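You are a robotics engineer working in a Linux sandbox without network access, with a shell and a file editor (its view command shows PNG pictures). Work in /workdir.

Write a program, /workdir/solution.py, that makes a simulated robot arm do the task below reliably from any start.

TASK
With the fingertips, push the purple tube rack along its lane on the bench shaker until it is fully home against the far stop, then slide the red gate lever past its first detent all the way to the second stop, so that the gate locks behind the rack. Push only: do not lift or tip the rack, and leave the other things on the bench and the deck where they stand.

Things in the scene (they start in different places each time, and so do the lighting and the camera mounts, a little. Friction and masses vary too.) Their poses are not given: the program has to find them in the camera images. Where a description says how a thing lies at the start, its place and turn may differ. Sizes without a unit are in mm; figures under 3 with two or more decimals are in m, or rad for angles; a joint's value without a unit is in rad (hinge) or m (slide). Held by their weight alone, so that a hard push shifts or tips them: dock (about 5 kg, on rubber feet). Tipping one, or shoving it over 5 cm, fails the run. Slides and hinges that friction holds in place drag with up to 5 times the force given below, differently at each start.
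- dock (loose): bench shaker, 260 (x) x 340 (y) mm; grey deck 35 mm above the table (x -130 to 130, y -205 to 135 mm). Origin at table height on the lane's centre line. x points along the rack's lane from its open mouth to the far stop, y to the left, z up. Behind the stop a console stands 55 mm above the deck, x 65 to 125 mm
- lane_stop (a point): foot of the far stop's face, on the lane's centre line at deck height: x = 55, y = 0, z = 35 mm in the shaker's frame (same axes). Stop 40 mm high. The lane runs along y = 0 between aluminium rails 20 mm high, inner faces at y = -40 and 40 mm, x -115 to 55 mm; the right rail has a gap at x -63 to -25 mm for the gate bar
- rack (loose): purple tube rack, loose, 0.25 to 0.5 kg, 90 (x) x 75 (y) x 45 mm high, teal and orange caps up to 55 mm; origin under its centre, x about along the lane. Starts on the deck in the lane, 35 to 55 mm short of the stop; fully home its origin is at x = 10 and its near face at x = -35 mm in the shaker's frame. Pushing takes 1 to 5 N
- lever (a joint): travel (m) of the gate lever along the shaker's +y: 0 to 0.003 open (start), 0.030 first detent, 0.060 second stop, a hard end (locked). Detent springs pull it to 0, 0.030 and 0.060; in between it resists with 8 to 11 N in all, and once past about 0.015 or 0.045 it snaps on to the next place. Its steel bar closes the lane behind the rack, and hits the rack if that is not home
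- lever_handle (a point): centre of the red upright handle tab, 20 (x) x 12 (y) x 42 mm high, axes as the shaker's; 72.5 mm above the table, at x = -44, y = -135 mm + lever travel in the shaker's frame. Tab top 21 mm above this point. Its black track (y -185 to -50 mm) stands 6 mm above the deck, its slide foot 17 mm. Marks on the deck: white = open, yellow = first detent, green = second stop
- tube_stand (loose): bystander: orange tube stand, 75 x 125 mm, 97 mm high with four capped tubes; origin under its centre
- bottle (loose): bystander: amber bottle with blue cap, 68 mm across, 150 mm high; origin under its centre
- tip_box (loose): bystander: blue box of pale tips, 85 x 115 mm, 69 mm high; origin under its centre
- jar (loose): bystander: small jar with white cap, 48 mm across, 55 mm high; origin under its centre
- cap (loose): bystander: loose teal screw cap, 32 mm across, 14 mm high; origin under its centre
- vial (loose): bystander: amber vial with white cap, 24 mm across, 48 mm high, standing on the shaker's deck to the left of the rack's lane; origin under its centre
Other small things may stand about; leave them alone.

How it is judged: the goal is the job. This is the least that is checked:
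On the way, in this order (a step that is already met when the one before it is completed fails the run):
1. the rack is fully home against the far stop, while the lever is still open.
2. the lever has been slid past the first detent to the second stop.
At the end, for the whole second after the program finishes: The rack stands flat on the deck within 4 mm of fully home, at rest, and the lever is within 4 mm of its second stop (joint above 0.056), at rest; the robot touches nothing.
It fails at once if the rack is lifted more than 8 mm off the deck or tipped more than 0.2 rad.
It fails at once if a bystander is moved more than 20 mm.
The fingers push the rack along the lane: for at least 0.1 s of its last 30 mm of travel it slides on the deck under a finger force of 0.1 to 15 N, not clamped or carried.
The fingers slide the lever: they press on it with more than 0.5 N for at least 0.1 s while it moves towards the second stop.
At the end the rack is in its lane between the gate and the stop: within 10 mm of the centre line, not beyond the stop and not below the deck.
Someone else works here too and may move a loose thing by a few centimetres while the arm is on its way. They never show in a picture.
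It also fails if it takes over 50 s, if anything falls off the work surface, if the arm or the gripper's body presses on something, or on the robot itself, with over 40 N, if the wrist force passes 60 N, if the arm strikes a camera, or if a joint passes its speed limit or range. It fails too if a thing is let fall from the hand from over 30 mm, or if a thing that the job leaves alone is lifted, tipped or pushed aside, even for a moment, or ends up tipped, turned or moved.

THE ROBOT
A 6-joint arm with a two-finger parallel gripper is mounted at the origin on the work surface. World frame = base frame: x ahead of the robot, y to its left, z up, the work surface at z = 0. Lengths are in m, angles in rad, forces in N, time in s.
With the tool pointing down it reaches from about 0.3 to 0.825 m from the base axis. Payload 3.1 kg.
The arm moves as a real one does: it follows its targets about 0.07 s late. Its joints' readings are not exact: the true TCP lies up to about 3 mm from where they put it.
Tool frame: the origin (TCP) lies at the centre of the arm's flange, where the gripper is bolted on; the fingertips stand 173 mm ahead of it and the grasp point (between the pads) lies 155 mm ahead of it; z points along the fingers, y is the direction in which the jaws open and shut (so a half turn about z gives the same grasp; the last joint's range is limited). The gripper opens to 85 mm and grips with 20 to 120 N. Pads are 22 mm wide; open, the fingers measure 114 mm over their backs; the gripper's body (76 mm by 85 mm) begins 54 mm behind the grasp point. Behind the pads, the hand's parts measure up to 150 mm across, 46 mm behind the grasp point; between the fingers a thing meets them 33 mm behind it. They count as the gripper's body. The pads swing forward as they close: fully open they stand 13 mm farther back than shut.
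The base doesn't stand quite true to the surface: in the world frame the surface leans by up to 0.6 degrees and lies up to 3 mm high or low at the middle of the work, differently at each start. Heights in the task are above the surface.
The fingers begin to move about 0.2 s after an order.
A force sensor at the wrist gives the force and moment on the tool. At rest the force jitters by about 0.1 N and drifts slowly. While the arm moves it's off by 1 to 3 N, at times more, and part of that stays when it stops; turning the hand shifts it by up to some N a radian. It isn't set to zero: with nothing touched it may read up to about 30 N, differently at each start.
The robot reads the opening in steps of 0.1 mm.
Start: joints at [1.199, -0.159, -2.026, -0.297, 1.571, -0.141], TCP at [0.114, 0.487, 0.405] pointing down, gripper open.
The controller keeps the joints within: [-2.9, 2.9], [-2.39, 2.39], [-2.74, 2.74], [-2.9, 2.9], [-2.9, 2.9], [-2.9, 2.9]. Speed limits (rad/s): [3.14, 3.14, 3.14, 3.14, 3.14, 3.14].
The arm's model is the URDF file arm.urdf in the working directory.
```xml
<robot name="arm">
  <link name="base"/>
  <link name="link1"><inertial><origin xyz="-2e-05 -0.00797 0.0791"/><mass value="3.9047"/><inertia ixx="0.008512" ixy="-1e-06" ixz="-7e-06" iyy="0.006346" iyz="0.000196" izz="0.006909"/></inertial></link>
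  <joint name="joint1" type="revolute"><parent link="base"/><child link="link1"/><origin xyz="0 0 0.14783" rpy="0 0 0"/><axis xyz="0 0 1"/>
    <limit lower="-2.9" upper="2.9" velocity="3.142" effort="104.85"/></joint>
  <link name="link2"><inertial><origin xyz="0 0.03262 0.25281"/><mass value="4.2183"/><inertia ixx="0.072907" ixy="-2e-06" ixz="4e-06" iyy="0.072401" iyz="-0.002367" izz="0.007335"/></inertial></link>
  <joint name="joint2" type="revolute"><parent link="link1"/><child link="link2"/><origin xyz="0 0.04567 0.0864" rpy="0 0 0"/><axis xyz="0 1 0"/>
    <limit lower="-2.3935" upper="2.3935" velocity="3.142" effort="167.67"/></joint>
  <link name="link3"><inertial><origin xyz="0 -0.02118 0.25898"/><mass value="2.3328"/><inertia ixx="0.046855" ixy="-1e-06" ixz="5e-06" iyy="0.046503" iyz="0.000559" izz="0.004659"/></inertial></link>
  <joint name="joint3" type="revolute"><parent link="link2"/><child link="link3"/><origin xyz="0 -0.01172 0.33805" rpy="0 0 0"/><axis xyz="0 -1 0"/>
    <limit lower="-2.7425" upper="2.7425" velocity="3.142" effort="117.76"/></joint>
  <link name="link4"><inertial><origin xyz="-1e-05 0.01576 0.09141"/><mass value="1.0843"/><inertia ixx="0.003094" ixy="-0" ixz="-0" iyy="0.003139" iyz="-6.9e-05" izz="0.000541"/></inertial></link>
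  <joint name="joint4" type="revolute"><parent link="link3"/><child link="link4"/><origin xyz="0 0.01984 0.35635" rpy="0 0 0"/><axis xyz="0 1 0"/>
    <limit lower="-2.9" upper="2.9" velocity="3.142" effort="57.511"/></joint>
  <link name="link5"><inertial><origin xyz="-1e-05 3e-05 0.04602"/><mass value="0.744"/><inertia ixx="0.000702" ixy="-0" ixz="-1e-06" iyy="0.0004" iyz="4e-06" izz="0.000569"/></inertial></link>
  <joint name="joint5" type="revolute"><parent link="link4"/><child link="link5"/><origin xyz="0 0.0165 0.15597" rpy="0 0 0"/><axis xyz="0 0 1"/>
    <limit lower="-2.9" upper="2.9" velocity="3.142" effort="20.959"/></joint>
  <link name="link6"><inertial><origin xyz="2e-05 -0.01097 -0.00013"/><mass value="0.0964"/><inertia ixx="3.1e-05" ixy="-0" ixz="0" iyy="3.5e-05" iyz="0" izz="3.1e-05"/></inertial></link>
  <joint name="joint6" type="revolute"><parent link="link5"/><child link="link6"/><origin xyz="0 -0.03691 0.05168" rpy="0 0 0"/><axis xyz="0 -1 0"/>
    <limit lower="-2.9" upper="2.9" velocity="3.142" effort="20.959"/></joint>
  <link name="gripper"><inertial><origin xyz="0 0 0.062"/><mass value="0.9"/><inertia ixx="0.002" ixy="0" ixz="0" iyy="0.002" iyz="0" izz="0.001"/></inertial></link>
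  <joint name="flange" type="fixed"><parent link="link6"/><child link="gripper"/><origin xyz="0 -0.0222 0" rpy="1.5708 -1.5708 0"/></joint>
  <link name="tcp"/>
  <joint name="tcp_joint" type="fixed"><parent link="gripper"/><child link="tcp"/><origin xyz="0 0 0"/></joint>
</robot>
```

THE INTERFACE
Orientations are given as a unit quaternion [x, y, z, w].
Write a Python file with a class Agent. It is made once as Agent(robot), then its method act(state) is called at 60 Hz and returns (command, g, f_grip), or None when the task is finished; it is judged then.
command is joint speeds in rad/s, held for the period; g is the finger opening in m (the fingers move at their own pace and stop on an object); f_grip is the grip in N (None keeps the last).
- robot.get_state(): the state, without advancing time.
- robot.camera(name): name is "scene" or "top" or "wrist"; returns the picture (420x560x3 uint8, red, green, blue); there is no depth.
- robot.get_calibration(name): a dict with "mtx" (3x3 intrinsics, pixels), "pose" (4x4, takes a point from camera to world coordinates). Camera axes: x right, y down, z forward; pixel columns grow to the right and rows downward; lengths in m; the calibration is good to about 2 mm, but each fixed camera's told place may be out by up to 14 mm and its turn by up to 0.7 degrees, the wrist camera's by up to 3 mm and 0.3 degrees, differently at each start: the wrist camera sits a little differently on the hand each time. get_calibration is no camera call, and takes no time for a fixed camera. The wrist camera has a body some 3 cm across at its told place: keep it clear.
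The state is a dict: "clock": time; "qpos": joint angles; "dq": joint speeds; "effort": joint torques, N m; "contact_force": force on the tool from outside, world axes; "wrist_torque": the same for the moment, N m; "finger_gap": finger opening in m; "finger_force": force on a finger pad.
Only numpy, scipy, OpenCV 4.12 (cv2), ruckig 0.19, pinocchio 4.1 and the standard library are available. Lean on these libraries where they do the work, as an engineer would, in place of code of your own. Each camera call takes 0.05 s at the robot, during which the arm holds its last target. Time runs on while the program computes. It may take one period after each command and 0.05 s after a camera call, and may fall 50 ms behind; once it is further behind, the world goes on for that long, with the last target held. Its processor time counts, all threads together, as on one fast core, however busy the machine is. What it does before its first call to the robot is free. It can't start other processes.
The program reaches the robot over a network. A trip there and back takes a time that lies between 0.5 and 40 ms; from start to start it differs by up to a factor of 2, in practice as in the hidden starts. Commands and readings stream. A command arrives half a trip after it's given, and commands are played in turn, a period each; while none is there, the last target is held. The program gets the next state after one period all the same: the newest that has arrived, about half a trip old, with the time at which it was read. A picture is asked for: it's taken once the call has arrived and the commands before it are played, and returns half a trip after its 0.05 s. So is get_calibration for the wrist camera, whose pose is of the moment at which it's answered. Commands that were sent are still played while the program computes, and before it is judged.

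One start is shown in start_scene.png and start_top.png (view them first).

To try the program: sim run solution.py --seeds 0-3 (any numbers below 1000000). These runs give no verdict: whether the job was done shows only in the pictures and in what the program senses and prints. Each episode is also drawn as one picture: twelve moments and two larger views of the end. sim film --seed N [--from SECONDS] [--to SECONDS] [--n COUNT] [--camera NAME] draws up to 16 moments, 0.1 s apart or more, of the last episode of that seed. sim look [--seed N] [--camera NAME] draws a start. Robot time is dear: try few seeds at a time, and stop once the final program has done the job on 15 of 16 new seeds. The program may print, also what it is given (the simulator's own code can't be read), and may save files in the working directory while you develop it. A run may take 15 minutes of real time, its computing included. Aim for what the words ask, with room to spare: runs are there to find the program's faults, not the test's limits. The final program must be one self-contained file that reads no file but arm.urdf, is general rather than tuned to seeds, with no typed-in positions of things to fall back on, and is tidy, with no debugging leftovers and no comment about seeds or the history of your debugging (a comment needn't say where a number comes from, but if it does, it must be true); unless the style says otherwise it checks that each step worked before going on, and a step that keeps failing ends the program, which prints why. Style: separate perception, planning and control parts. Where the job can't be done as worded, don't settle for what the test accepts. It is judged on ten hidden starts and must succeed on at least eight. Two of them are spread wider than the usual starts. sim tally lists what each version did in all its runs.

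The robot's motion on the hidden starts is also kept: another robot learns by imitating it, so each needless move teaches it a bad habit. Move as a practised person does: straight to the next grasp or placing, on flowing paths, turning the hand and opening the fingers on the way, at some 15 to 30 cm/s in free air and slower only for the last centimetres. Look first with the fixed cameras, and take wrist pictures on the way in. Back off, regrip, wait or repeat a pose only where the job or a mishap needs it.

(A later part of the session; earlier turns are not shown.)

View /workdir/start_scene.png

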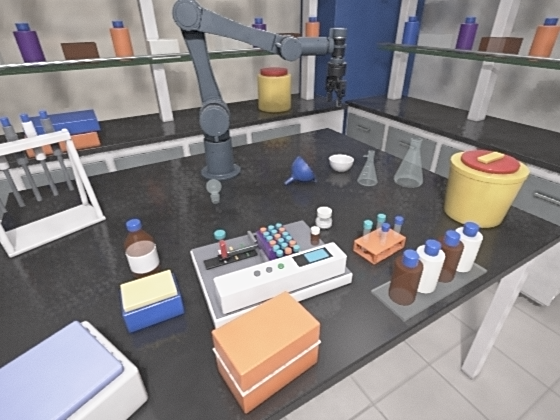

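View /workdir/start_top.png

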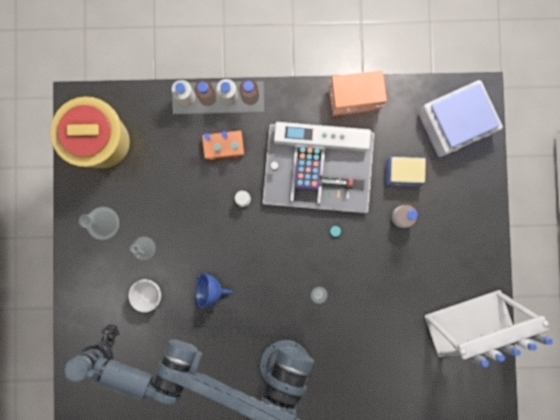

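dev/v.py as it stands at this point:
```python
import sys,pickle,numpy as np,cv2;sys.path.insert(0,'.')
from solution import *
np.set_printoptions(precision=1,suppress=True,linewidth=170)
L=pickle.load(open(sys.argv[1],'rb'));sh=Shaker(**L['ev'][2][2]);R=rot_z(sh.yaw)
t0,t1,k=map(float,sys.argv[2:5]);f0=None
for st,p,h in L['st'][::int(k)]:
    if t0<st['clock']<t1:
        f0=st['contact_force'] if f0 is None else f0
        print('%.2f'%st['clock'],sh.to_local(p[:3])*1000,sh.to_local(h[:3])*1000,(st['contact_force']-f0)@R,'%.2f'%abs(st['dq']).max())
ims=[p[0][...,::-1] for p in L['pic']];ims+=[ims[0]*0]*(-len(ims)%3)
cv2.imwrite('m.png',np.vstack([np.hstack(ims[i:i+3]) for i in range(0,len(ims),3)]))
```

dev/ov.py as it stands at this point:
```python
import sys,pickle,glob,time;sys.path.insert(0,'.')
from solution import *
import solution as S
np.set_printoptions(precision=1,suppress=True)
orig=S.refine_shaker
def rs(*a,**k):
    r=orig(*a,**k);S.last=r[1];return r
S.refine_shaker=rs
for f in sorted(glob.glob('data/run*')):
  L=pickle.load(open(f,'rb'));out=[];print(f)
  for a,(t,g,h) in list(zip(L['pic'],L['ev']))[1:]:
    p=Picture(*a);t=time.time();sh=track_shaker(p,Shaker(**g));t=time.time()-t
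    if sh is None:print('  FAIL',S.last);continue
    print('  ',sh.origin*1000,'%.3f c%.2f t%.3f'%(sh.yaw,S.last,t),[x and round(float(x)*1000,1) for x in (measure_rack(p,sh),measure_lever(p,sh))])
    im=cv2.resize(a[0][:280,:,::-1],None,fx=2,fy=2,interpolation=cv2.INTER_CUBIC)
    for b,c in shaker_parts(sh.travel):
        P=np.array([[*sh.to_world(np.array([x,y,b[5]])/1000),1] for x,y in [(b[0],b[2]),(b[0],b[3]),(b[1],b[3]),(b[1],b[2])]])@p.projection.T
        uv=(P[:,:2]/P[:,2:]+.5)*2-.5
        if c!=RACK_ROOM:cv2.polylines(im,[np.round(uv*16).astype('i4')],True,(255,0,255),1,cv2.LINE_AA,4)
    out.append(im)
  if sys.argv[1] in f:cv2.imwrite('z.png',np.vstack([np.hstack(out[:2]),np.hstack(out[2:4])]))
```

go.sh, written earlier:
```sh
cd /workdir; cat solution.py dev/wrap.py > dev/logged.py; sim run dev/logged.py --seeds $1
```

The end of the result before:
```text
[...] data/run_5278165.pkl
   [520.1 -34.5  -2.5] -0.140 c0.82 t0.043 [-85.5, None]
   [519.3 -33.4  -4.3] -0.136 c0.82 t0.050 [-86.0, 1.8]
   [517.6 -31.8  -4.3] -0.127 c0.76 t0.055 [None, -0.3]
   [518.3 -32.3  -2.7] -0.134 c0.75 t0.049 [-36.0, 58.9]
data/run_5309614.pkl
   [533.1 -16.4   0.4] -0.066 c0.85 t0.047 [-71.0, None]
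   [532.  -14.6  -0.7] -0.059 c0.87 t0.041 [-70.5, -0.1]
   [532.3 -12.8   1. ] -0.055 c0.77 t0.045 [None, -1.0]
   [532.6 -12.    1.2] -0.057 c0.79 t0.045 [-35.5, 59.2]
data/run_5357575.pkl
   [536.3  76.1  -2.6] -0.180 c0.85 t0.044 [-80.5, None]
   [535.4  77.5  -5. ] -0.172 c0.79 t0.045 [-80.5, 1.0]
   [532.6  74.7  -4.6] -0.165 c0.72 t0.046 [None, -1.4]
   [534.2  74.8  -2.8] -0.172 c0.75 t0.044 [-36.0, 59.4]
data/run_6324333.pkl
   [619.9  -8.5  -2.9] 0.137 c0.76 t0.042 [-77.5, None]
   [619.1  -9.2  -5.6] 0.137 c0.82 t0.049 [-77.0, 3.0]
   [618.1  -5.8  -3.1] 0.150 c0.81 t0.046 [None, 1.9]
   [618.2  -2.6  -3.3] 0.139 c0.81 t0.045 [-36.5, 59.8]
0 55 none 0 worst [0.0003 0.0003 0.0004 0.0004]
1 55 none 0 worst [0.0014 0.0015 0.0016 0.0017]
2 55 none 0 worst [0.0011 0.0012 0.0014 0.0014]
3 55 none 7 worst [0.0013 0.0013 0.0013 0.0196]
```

```bash
cd /workdir; sed -i 's/^        if s.n==1:.*$//' dev/inj.py; cat solution.py dev/wrap.py dev/inj.py > dev/injected.py; sim run dev/injected.py --seeds 11; sh dev/go.sh 8-9
```

```text
seed 11: ran (18.57 s, 0.23 s of it while the program computed)
  peaks (forces smoothed over 0.04 s; joint_speed as a share of its limit): {'wrist_N': 32.91, 'joint_speed': 0.66}
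  printed:
    top o=[483.1 -71.1   0. ] yaw=-0.226 face=-90.0 tr=0.0 0.83
    look t=2.55 True o=[499.3 -75.5  -4.9] yaw=-0.240 face=-89.5 tr=0.0 0.84 0.064
    look t=3.27 True o=[500.2 -72.4  -5.2] yaw=-0.241 face=-89.0 tr=2.1 0.71 0.049
    look t=6.35 True o=[499.  -73.9 -10. ] yaw=-0.219 face=-89.0 tr=-2.5 0.76 0.052
    push 6.86-7.78 False short 43.1
    look t=8.66 True o=[504.8 -67.3  -7.7] yaw=-0.234 face=-57.5 tr=6.5 0.75 0.053
    Mishap: the lever does not slide to its second stop.
    look t=10.24 True o=[505.1 -65.4   0.9] yaw=-0.275 face=-58.5 tr=10.9 0.66 0.052
    push 10.88-12.37 True short 0.5
    look t=13.98 True o=[503.9 -67.3 -10.4] yaw=-0.229 face=-58.5 tr=5.4 0.77 0.056
    push 14.55-16.22 True short -3.7
    look t=17.12 True o=[505.4 -67.8  -6.5] yaw=-0.234 face=-36.5 tr=55.8 0.69 0.055
    Done: the rack is home and the gate is locked.
    data/run_4831466.pkl
seed 11 drawn, picture: /workdir/pics/film_15_11.png
1 run
seed 8: ran (11.75 s, 0.27 s of it while the program computed)
  peaks (forces smoothed over 0.04 s; joint_speed as a share of its limit): {'wrist_N': 24.73, 'joint_speed': 0.65}
  printed:
    top o=[498.4  -0.8   0. ] yaw=0.138 face=-90.0 tr=0.0 0.82
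    look t=2.47 True o=[498.4   7.2  -2.9] yaw=0.143 face=-74.0 tr=0.0 0.85 0.057
    look t=3.18 True o=[498.3   7.9  -4.6] yaw=0.143 face=-74.0 tr=1.5 0.76 0.052
    push 3.78-5.48 True short -1.6
    look t=7.10 True o=[495.1   5.7  -5.2] yaw=0.159 face=-74.0 tr=-1.1 0.77 0.057
    push 7.66-9.39 True short -4.2
    look t=10.29 True o=[498.5   8.9  -1.9] yaw=0.148 face=-36.5 tr=58.1 0.77 0.05
    Done: the rack is home and the gate is locked.
    data/run_4983803.pkl
seed 9: ran (11.69 s, 0.23 s of it while the program computed)
  peaks (forces smoothed over 0.04 s; joint_speed as a share of its limit): {'wrist_N': 19.3, 'joint_speed': 0.62}
  printed:
    top o=[6.324e+02 4.000e-01 0.000e+00] yaw=0.129 face=-90.0 tr=0.0 0.83
    look t=2.71 True o=[620.   -8.6  -2.4] yaw=0.138 face=-77.0 tr=0.0 0.8 0.054
    look t=3.42 True o=[619.6  -8.9  -4.7] yaw=0.137 face=-77.0 tr=3.1 0.8 0.055
    push 4.03-5.58 True short 0.3
    look t=7.19 True o=[617.9  -6.7  -3.3] yaw=0.149 face=-77.0 tr=2.0 0.8 0.049
    push 7.69-9.32 True short -1.7
    look t=10.22 True o=[619.4  -5.5  -2.7] yaw=0.143 face=-36.0 tr=59.9 0.78 0.053
    Done: the rack is home and the gate is locked.
    data/run_6324333.pkl
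seed 8 drawn, picture: /workdir/pics/film_17_8.png
seed 9 drawn, picture: /workdir/pics/film_17_9.png
2 run
```

View /workdir/pics/film_15_11.png

```bash
cd /workdir; python dev/v.py data/run_4983803.pkl 7.7 9.8 3;echo; python dev/v.py data/run_4831466.pkl 14.6 16.7 3; OMP_NUM_THREADS=1 python dev/ov.py 4983803 >/dev/null
```

View /workdir/z.png

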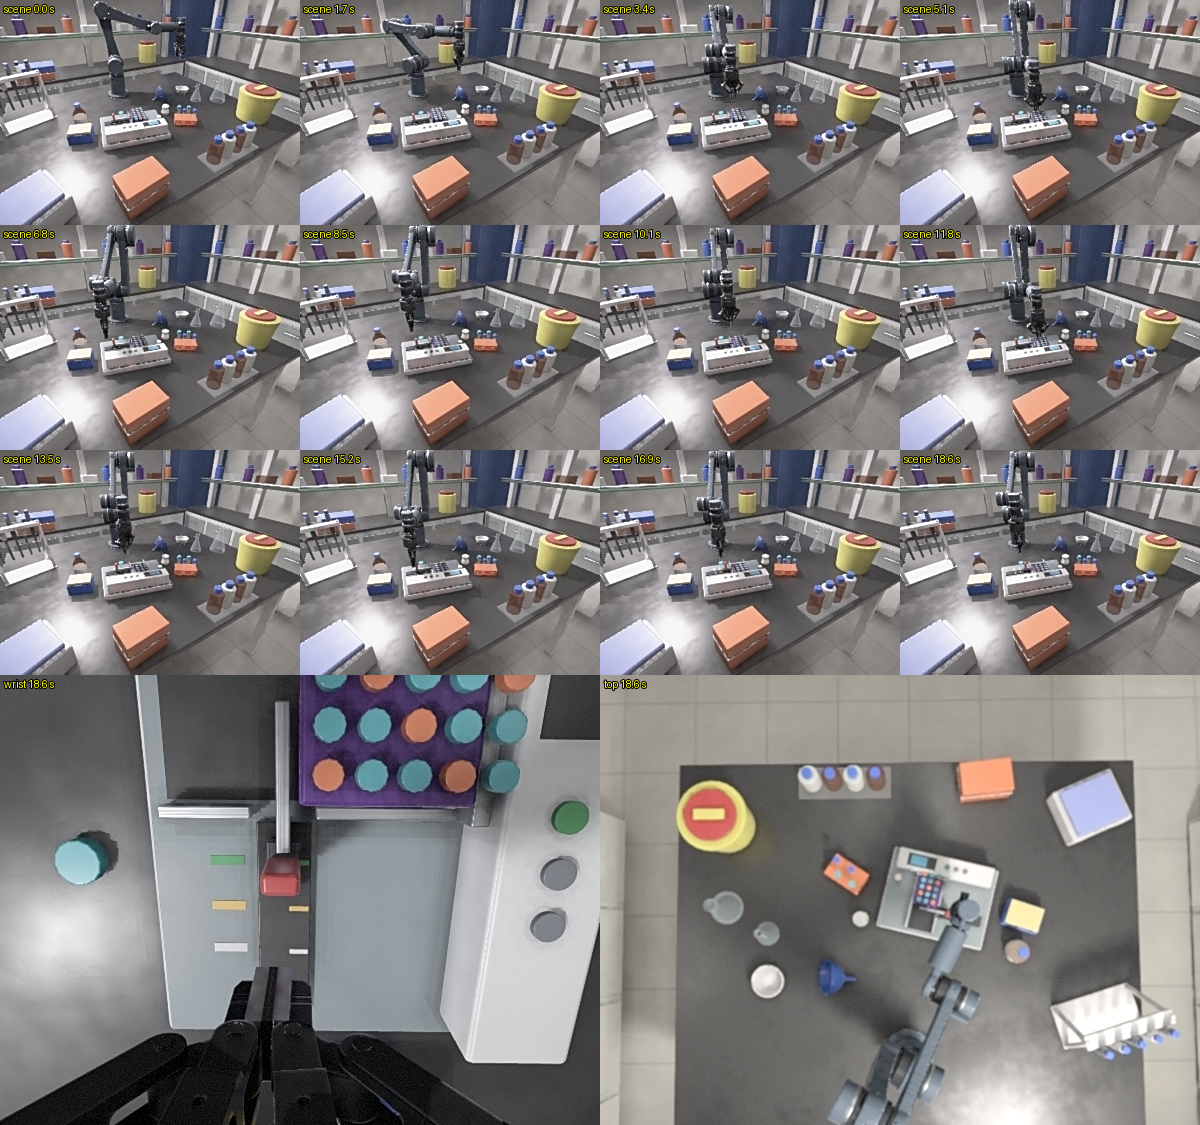

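```text
7.72 [ -44.9 -166.7   81.8] [ -43.3 -169.3   90.2] [0. 0. 0.] 0.32
7.78 [ -44.9 -164.8   81.2] [ -43.5 -169.    86.1] [ 0.6 -0.   0.2] 0.21
7.83 [ -44.9 -162.    80.7] [ -44.  -168.9   83.8] [ 0.5 -0.5  0.9] 0.12
7.88 [ -45.  -159.1   80.2] [ -44.7 -168.4   82.8] [-0.3 -1.8  1. ] 0.08
7.92 [ -45.  -156.1   79.7] [ -44.9 -165.7   81.6] [ 0.6 -1.3  1.3] 0.11
7.97 [ -45.1 -153.1   79.2] [ -45.6 -162.1   79.4] [ 0.  -0.8  1.1] 0.11
8.03 [ -45.1 -150.2   78.8] [ -46.1 -158.4   77.7] [ 0.1 -0.2  0.4] 0.11
8.07 [ -45.2 -147.2   78.3] [ -46.1 -155.    77.1] [ 0.2 -0.6  0.5] 0.12
8.12 [ -45.2 -144.3   77.8] [ -45.9 -151.7   76.9] [-0.2 -0.4  0.9] 0.12
8.18 [ -45.3 -141.3   77.3] [ -45.8 -148.4   76.7] [-0.3 -0.9  1. ] 0.11
8.22 [ -45.3 -138.3   76.8] [ -46.1 -147.6   76.9] [  6.8 -13.1  -6.1] 0.10
8.28 [ -45.4 -135.4   76.3] [ -46.1 -145.4   77. ] [  6.4 -13.7  -5.7] 0.10
8.32 [ -45.4 -132.4   75.8] [ -46.1 -143.2   77. ] [  5.6 -14.8  -4. ] 0.10
8.38 [ -45.4 -129.5   75.3] [ -46.  -140.9   76.9] [  4.1 -15.3  -2.3] 0.10
8.43 [ -45.5 -126.5   74.8] [ -46.  -138.5   76.9] [  3.  -15.6  -0.4] 0.10
8.47 [ -45.5 -123.5   74.3] [ -45.9 -135.7   76.8] [ -0.1 -12.4   3.7] 0.12
8.53 [ -45.6 -120.6   73.8] [ -45.6 -131.4   76.3] [-0.7 -4.7  5.7] 0.15
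8.57 [ -45.6 -117.6   73.3] [ -45.5 -128.    75.8] [ 0.2 -5.5  5.3] 0.12
8.62 [ -45.7 -114.7   72.8] [ -45.4 -124.8   75.4] [ 0.3 -5.   6.4] 0.11
8.68 [ -45.7 -111.7   72.3] [ -45.4 -121.6   74.8] [ 1.3 -5.4  6.1] 0.11
8.72 [ -45.8 -108.7   71.9] [ -45.3 -118.8   74.6] [ 0.1 -8.5  7.1] 0.10
8.78 [ -45.8 -105.8   71.4] [ -45.3 -116.9   74.6] [ -1.  -12.6   7.9] 0.10
8.82 [ -45.9 -102.8   70.9] [ -45.2 -114.6   74.6] [ -2.8 -13.8  10. ] 0.10
8.88 [-45.9 -99.9  70.4] [ -45.2 -112.3   74.6] [ -4.1 -14.5  12.2] 0.10
8.93 [-46.  -97.2  69.9] [ -45.1 -109.9   74.5] [ -5.5 -15.1  14.2] 0.10
8.97 [-46.  -95.7  69.7] [ -45.  -107.5   74.5] [ -5.7 -15.9  14.8] 0.10
9.03 [-46.  -95.   69.6] [ -44.7 -103.5   73.6] [ 0.9 -8.   8.4] 0.16
9.07 [-46.  -93.9  69.6] [-45.3 -99.2  71.5] [ 1.6 -3.7  4.2] 0.06
9.12 [-46.  -92.7  69.6] [-45.9 -97.2  70.5] [ 1.1 -4.   3.3] 0.06
9.18 [-46.1 -91.4  69.6] [-46.  -95.5  69.9] [ 0.9 -3.5  3.1] 0.05
9.22 [-46.1 -90.2  69.6] [-46.1 -93.8  69.6] [ 0.7 -3.1  3.1] 0.06
9.28 [-46.1 -88.9  69.6] [-46.1 -92.2  69.5] [ 1.  -3.   3.2] 0.05
9.32 [-46.1 -87.7  69.6] [-46.2 -91.   69.4] [ 2.2 -4.3  2.5] 0.04
9.38 [-46.1 -86.4  69.6] [-46.3 -90.1  69.5] [ 4.8 -9.3 -0.7] 0.05
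9.43 [-46.1 -88.8  69.6] [-46.4 -90.   69.6] [  8.4 -15.2  -5.4] 0.05
9.47 [-46.1 -89.8  69.6] [-46.5 -89.7  69.6] [  7.2 -15.4  -4.6] 0.01
9.53 [-46.  -92.1  69.6] [-46.5 -89.7  69.6] [  6.5 -14.8  -3.8] 0.00
9.57 [-46.  -94.8  70. ] [-46.5 -89.8  69.6] [  7.1 -11.2  -3.1] 0.03
9.62 [-46.  -97.2  71.5] [-46.7 -90.   69.5] [ 3.4 -3.7  1.4] 0.09
9.68 [-45.9 -98.4  75. ] [-47.4 -90.5  68.9] [-0.1 -0.5  0.4] 0.11
9.72 [-45.9 -98.6  80.7] [-48.  -92.   68.9] [ 0.3 -0.5  1. ] 0.19
9.78 [-45.9 -98.7  88.7] [-48.8 -93.8  70.4] [-0.  -0.9 -0.3] 0.35

14.65 [ -39.8 -151.5   81.9] [ -39.6 -153.4   86.3] [0. 0. 0.] 0.27
14.70 [ -39.8 -148.9   81.4] [ -39.8 -153.7   83.6] [-0.2  0.2  0.5] 0.16
14.75 [ -39.8 -145.9   80.8] [ -39.9 -153.9   82.6] [ 0.1 -0.   0.4] 0.09
14.80 [ -39.9 -143.    80.3] [ -40.3 -153.9   82.1] [ 0.1 -0.9  0.9] 0.25
14.85 [ -39.9 -140.    79.8] [ -40.2 -150.8   81.6] [-0.3  0.5  0.9] 0.17
14.90 [ -39.9 -137.1   79.2] [ -40.2 -146.8   80.8] [-0.2  0.6  0.8] 0.14
14.95 [ -40.  -134.1   78.7] [ -40.3 -143.3   80.1] [ 0.4 -0.3  1. ] 0.14
15.00 [ -40.  -131.2   78.1] [ -40.2 -139.7   79.5] [ 0.  -0.4  0.6] 0.14
15.05 [ -40.  -128.2   77.6] [ -40.2 -136.3   78.9] [-0.  -0.4  0.7] 0.14
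15.10 [ -40.1 -125.3   77.1] [ -40.2 -132.9   78.4] [0.2 0.1 0.9] 0.13
15.15 [ -40.1 -122.3   76.5] [ -40.3 -131.9   78.3] [-0.6 -8.8  0.8] 0.12
15.20 [ -40.1 -119.4   76. ] [ -40.3 -131.2   78.3] [ -2.8 -15.2   3.3] 0.12
15.25 [ -40.2 -116.4   75.4] [ -40.1 -129.1   78.2] [ -7.  -14.3   8.7] 0.12
15.30 [ -40.2 -113.5   74.9] [ -39.8 -125.    77.8] [-1.8 -6.5  6.6] 0.17
15.35 [ -40.2 -110.5   74.4] [ -39.6 -121.6   77.4] [-1.4 -6.   6.2] 0.12
15.40 [ -40.3 -107.6   73.8] [ -39.4 -118.5   77. ] [-1.  -6.7  6.7] 0.13
15.45 [ -40.3 -104.6   73.3] [ -39.3 -115.5   76.5] [ 0.  -7.   6.4] 0.13
15.50 [ -40.3 -101.7   72.7] [ -39.2 -112.7   76.2] [-1.  -8.3  8.3] 0.12
15.55 [-40.4 -98.7  72.2] [ -39.  -110.7   76.2] [ -5.1 -12.5  12.4] 0.11
15.60 [-40.4 -95.8  71.7] [ -38.8 -108.6   76. ] [ -6.5 -14.6  14.3] 0.11
15.65 [-40.5 -92.8  71.1] [ -38.6 -106.2   75.8] [ -6.4 -15.5  15.6] 0.11
15.70 [-40.5 -90.   70.6] [ -38.4 -103.7   75.6] [ -6.5 -16.6  16.1] 0.12
15.75 [-40.5 -88.2  70.3] [ -38.2 -101.2   75.4] [ -6.8 -17.9  17.2] 0.12
15.80 [-40.5 -87.5  70.2] [-38.  -98.1  74.9] [ -2.6 -13.6  13.7] 0.14
15.85 [-40.5 -86.6  70.2] [-38.5 -93.7  73.5] [ 2.1 -4.8  6.2] 0.10
15.90 [-40.5 -85.4  70.2] [-39.3 -91.7  72.2] [ 1.4 -4.6  3.5] 0.06
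15.95 [-40.6 -84.1  70.2] [-39.5 -90.1  71.8] [ 1.7 -4.1  4.2] 0.06
16.00 [-40.6 -82.9  70.2] [-39.5 -88.5  71.7] [ 1.9 -4.4  4.3] 0.07
16.05 [-40.6 -81.6  70.2] [-39.7 -86.7  71.4] [ 1.7 -4.3  4.6] 0.07
16.10 [-40.6 -80.4  70.2] [-39.8 -85.   71.1] [ 2.2 -4.6  4.3] 0.06
16.15 [-40.6 -79.1  70.2] [-39.8 -83.7  71.1] [ 2.4 -5.8  5.2] 0.06
16.20 [-40.6 -77.9  70.2] [-39.8 -82.9  71.1] [  2.5 -10.5   4.9] 0.05
16.25 [-40.6 -80.3  70.2] [-39.8 -82.8  71.1] [  2.5 -15.7   4.8] 0.05
16.30 [-40.6 -81.3  70.2] [-39.8 -82.8  71.1] [  2.5 -17.    5. ] 0.01
16.35 [-40.6 -83.6  70.2] [-39.8 -82.8  71.1] [  2.5 -16.2   5.3] 0.01
16.40 [-40.5 -86.3  70.5] [-39.8 -82.9  71.1] [  2.2 -11.7   5.8] 0.09
16.45 [-40.5 -88.7  72. ] [-39.9 -83.   71. ] [ 2.3 -4.   4.4] 0.10
16.50 [-40.5 -89.9  75.5] [-40.7 -83.4  69.9] [-0.2 -0.   0.4] 0.12
16.55 [-40.5 -90.1  81.2] [-41.6 -85.1  69.6] [ 1.5 -0.7  1.1] 0.19
16.60 [-40.5 -90.1  89.2] [-44.2 -86.4  69.5] [-0.2 -1.  -1. ] 0.37
16.65 [-40.5 -90.1  99.1] [-45.8 -86.4  73. ] [-0.6 -0.2 -1.2] 0.52
```

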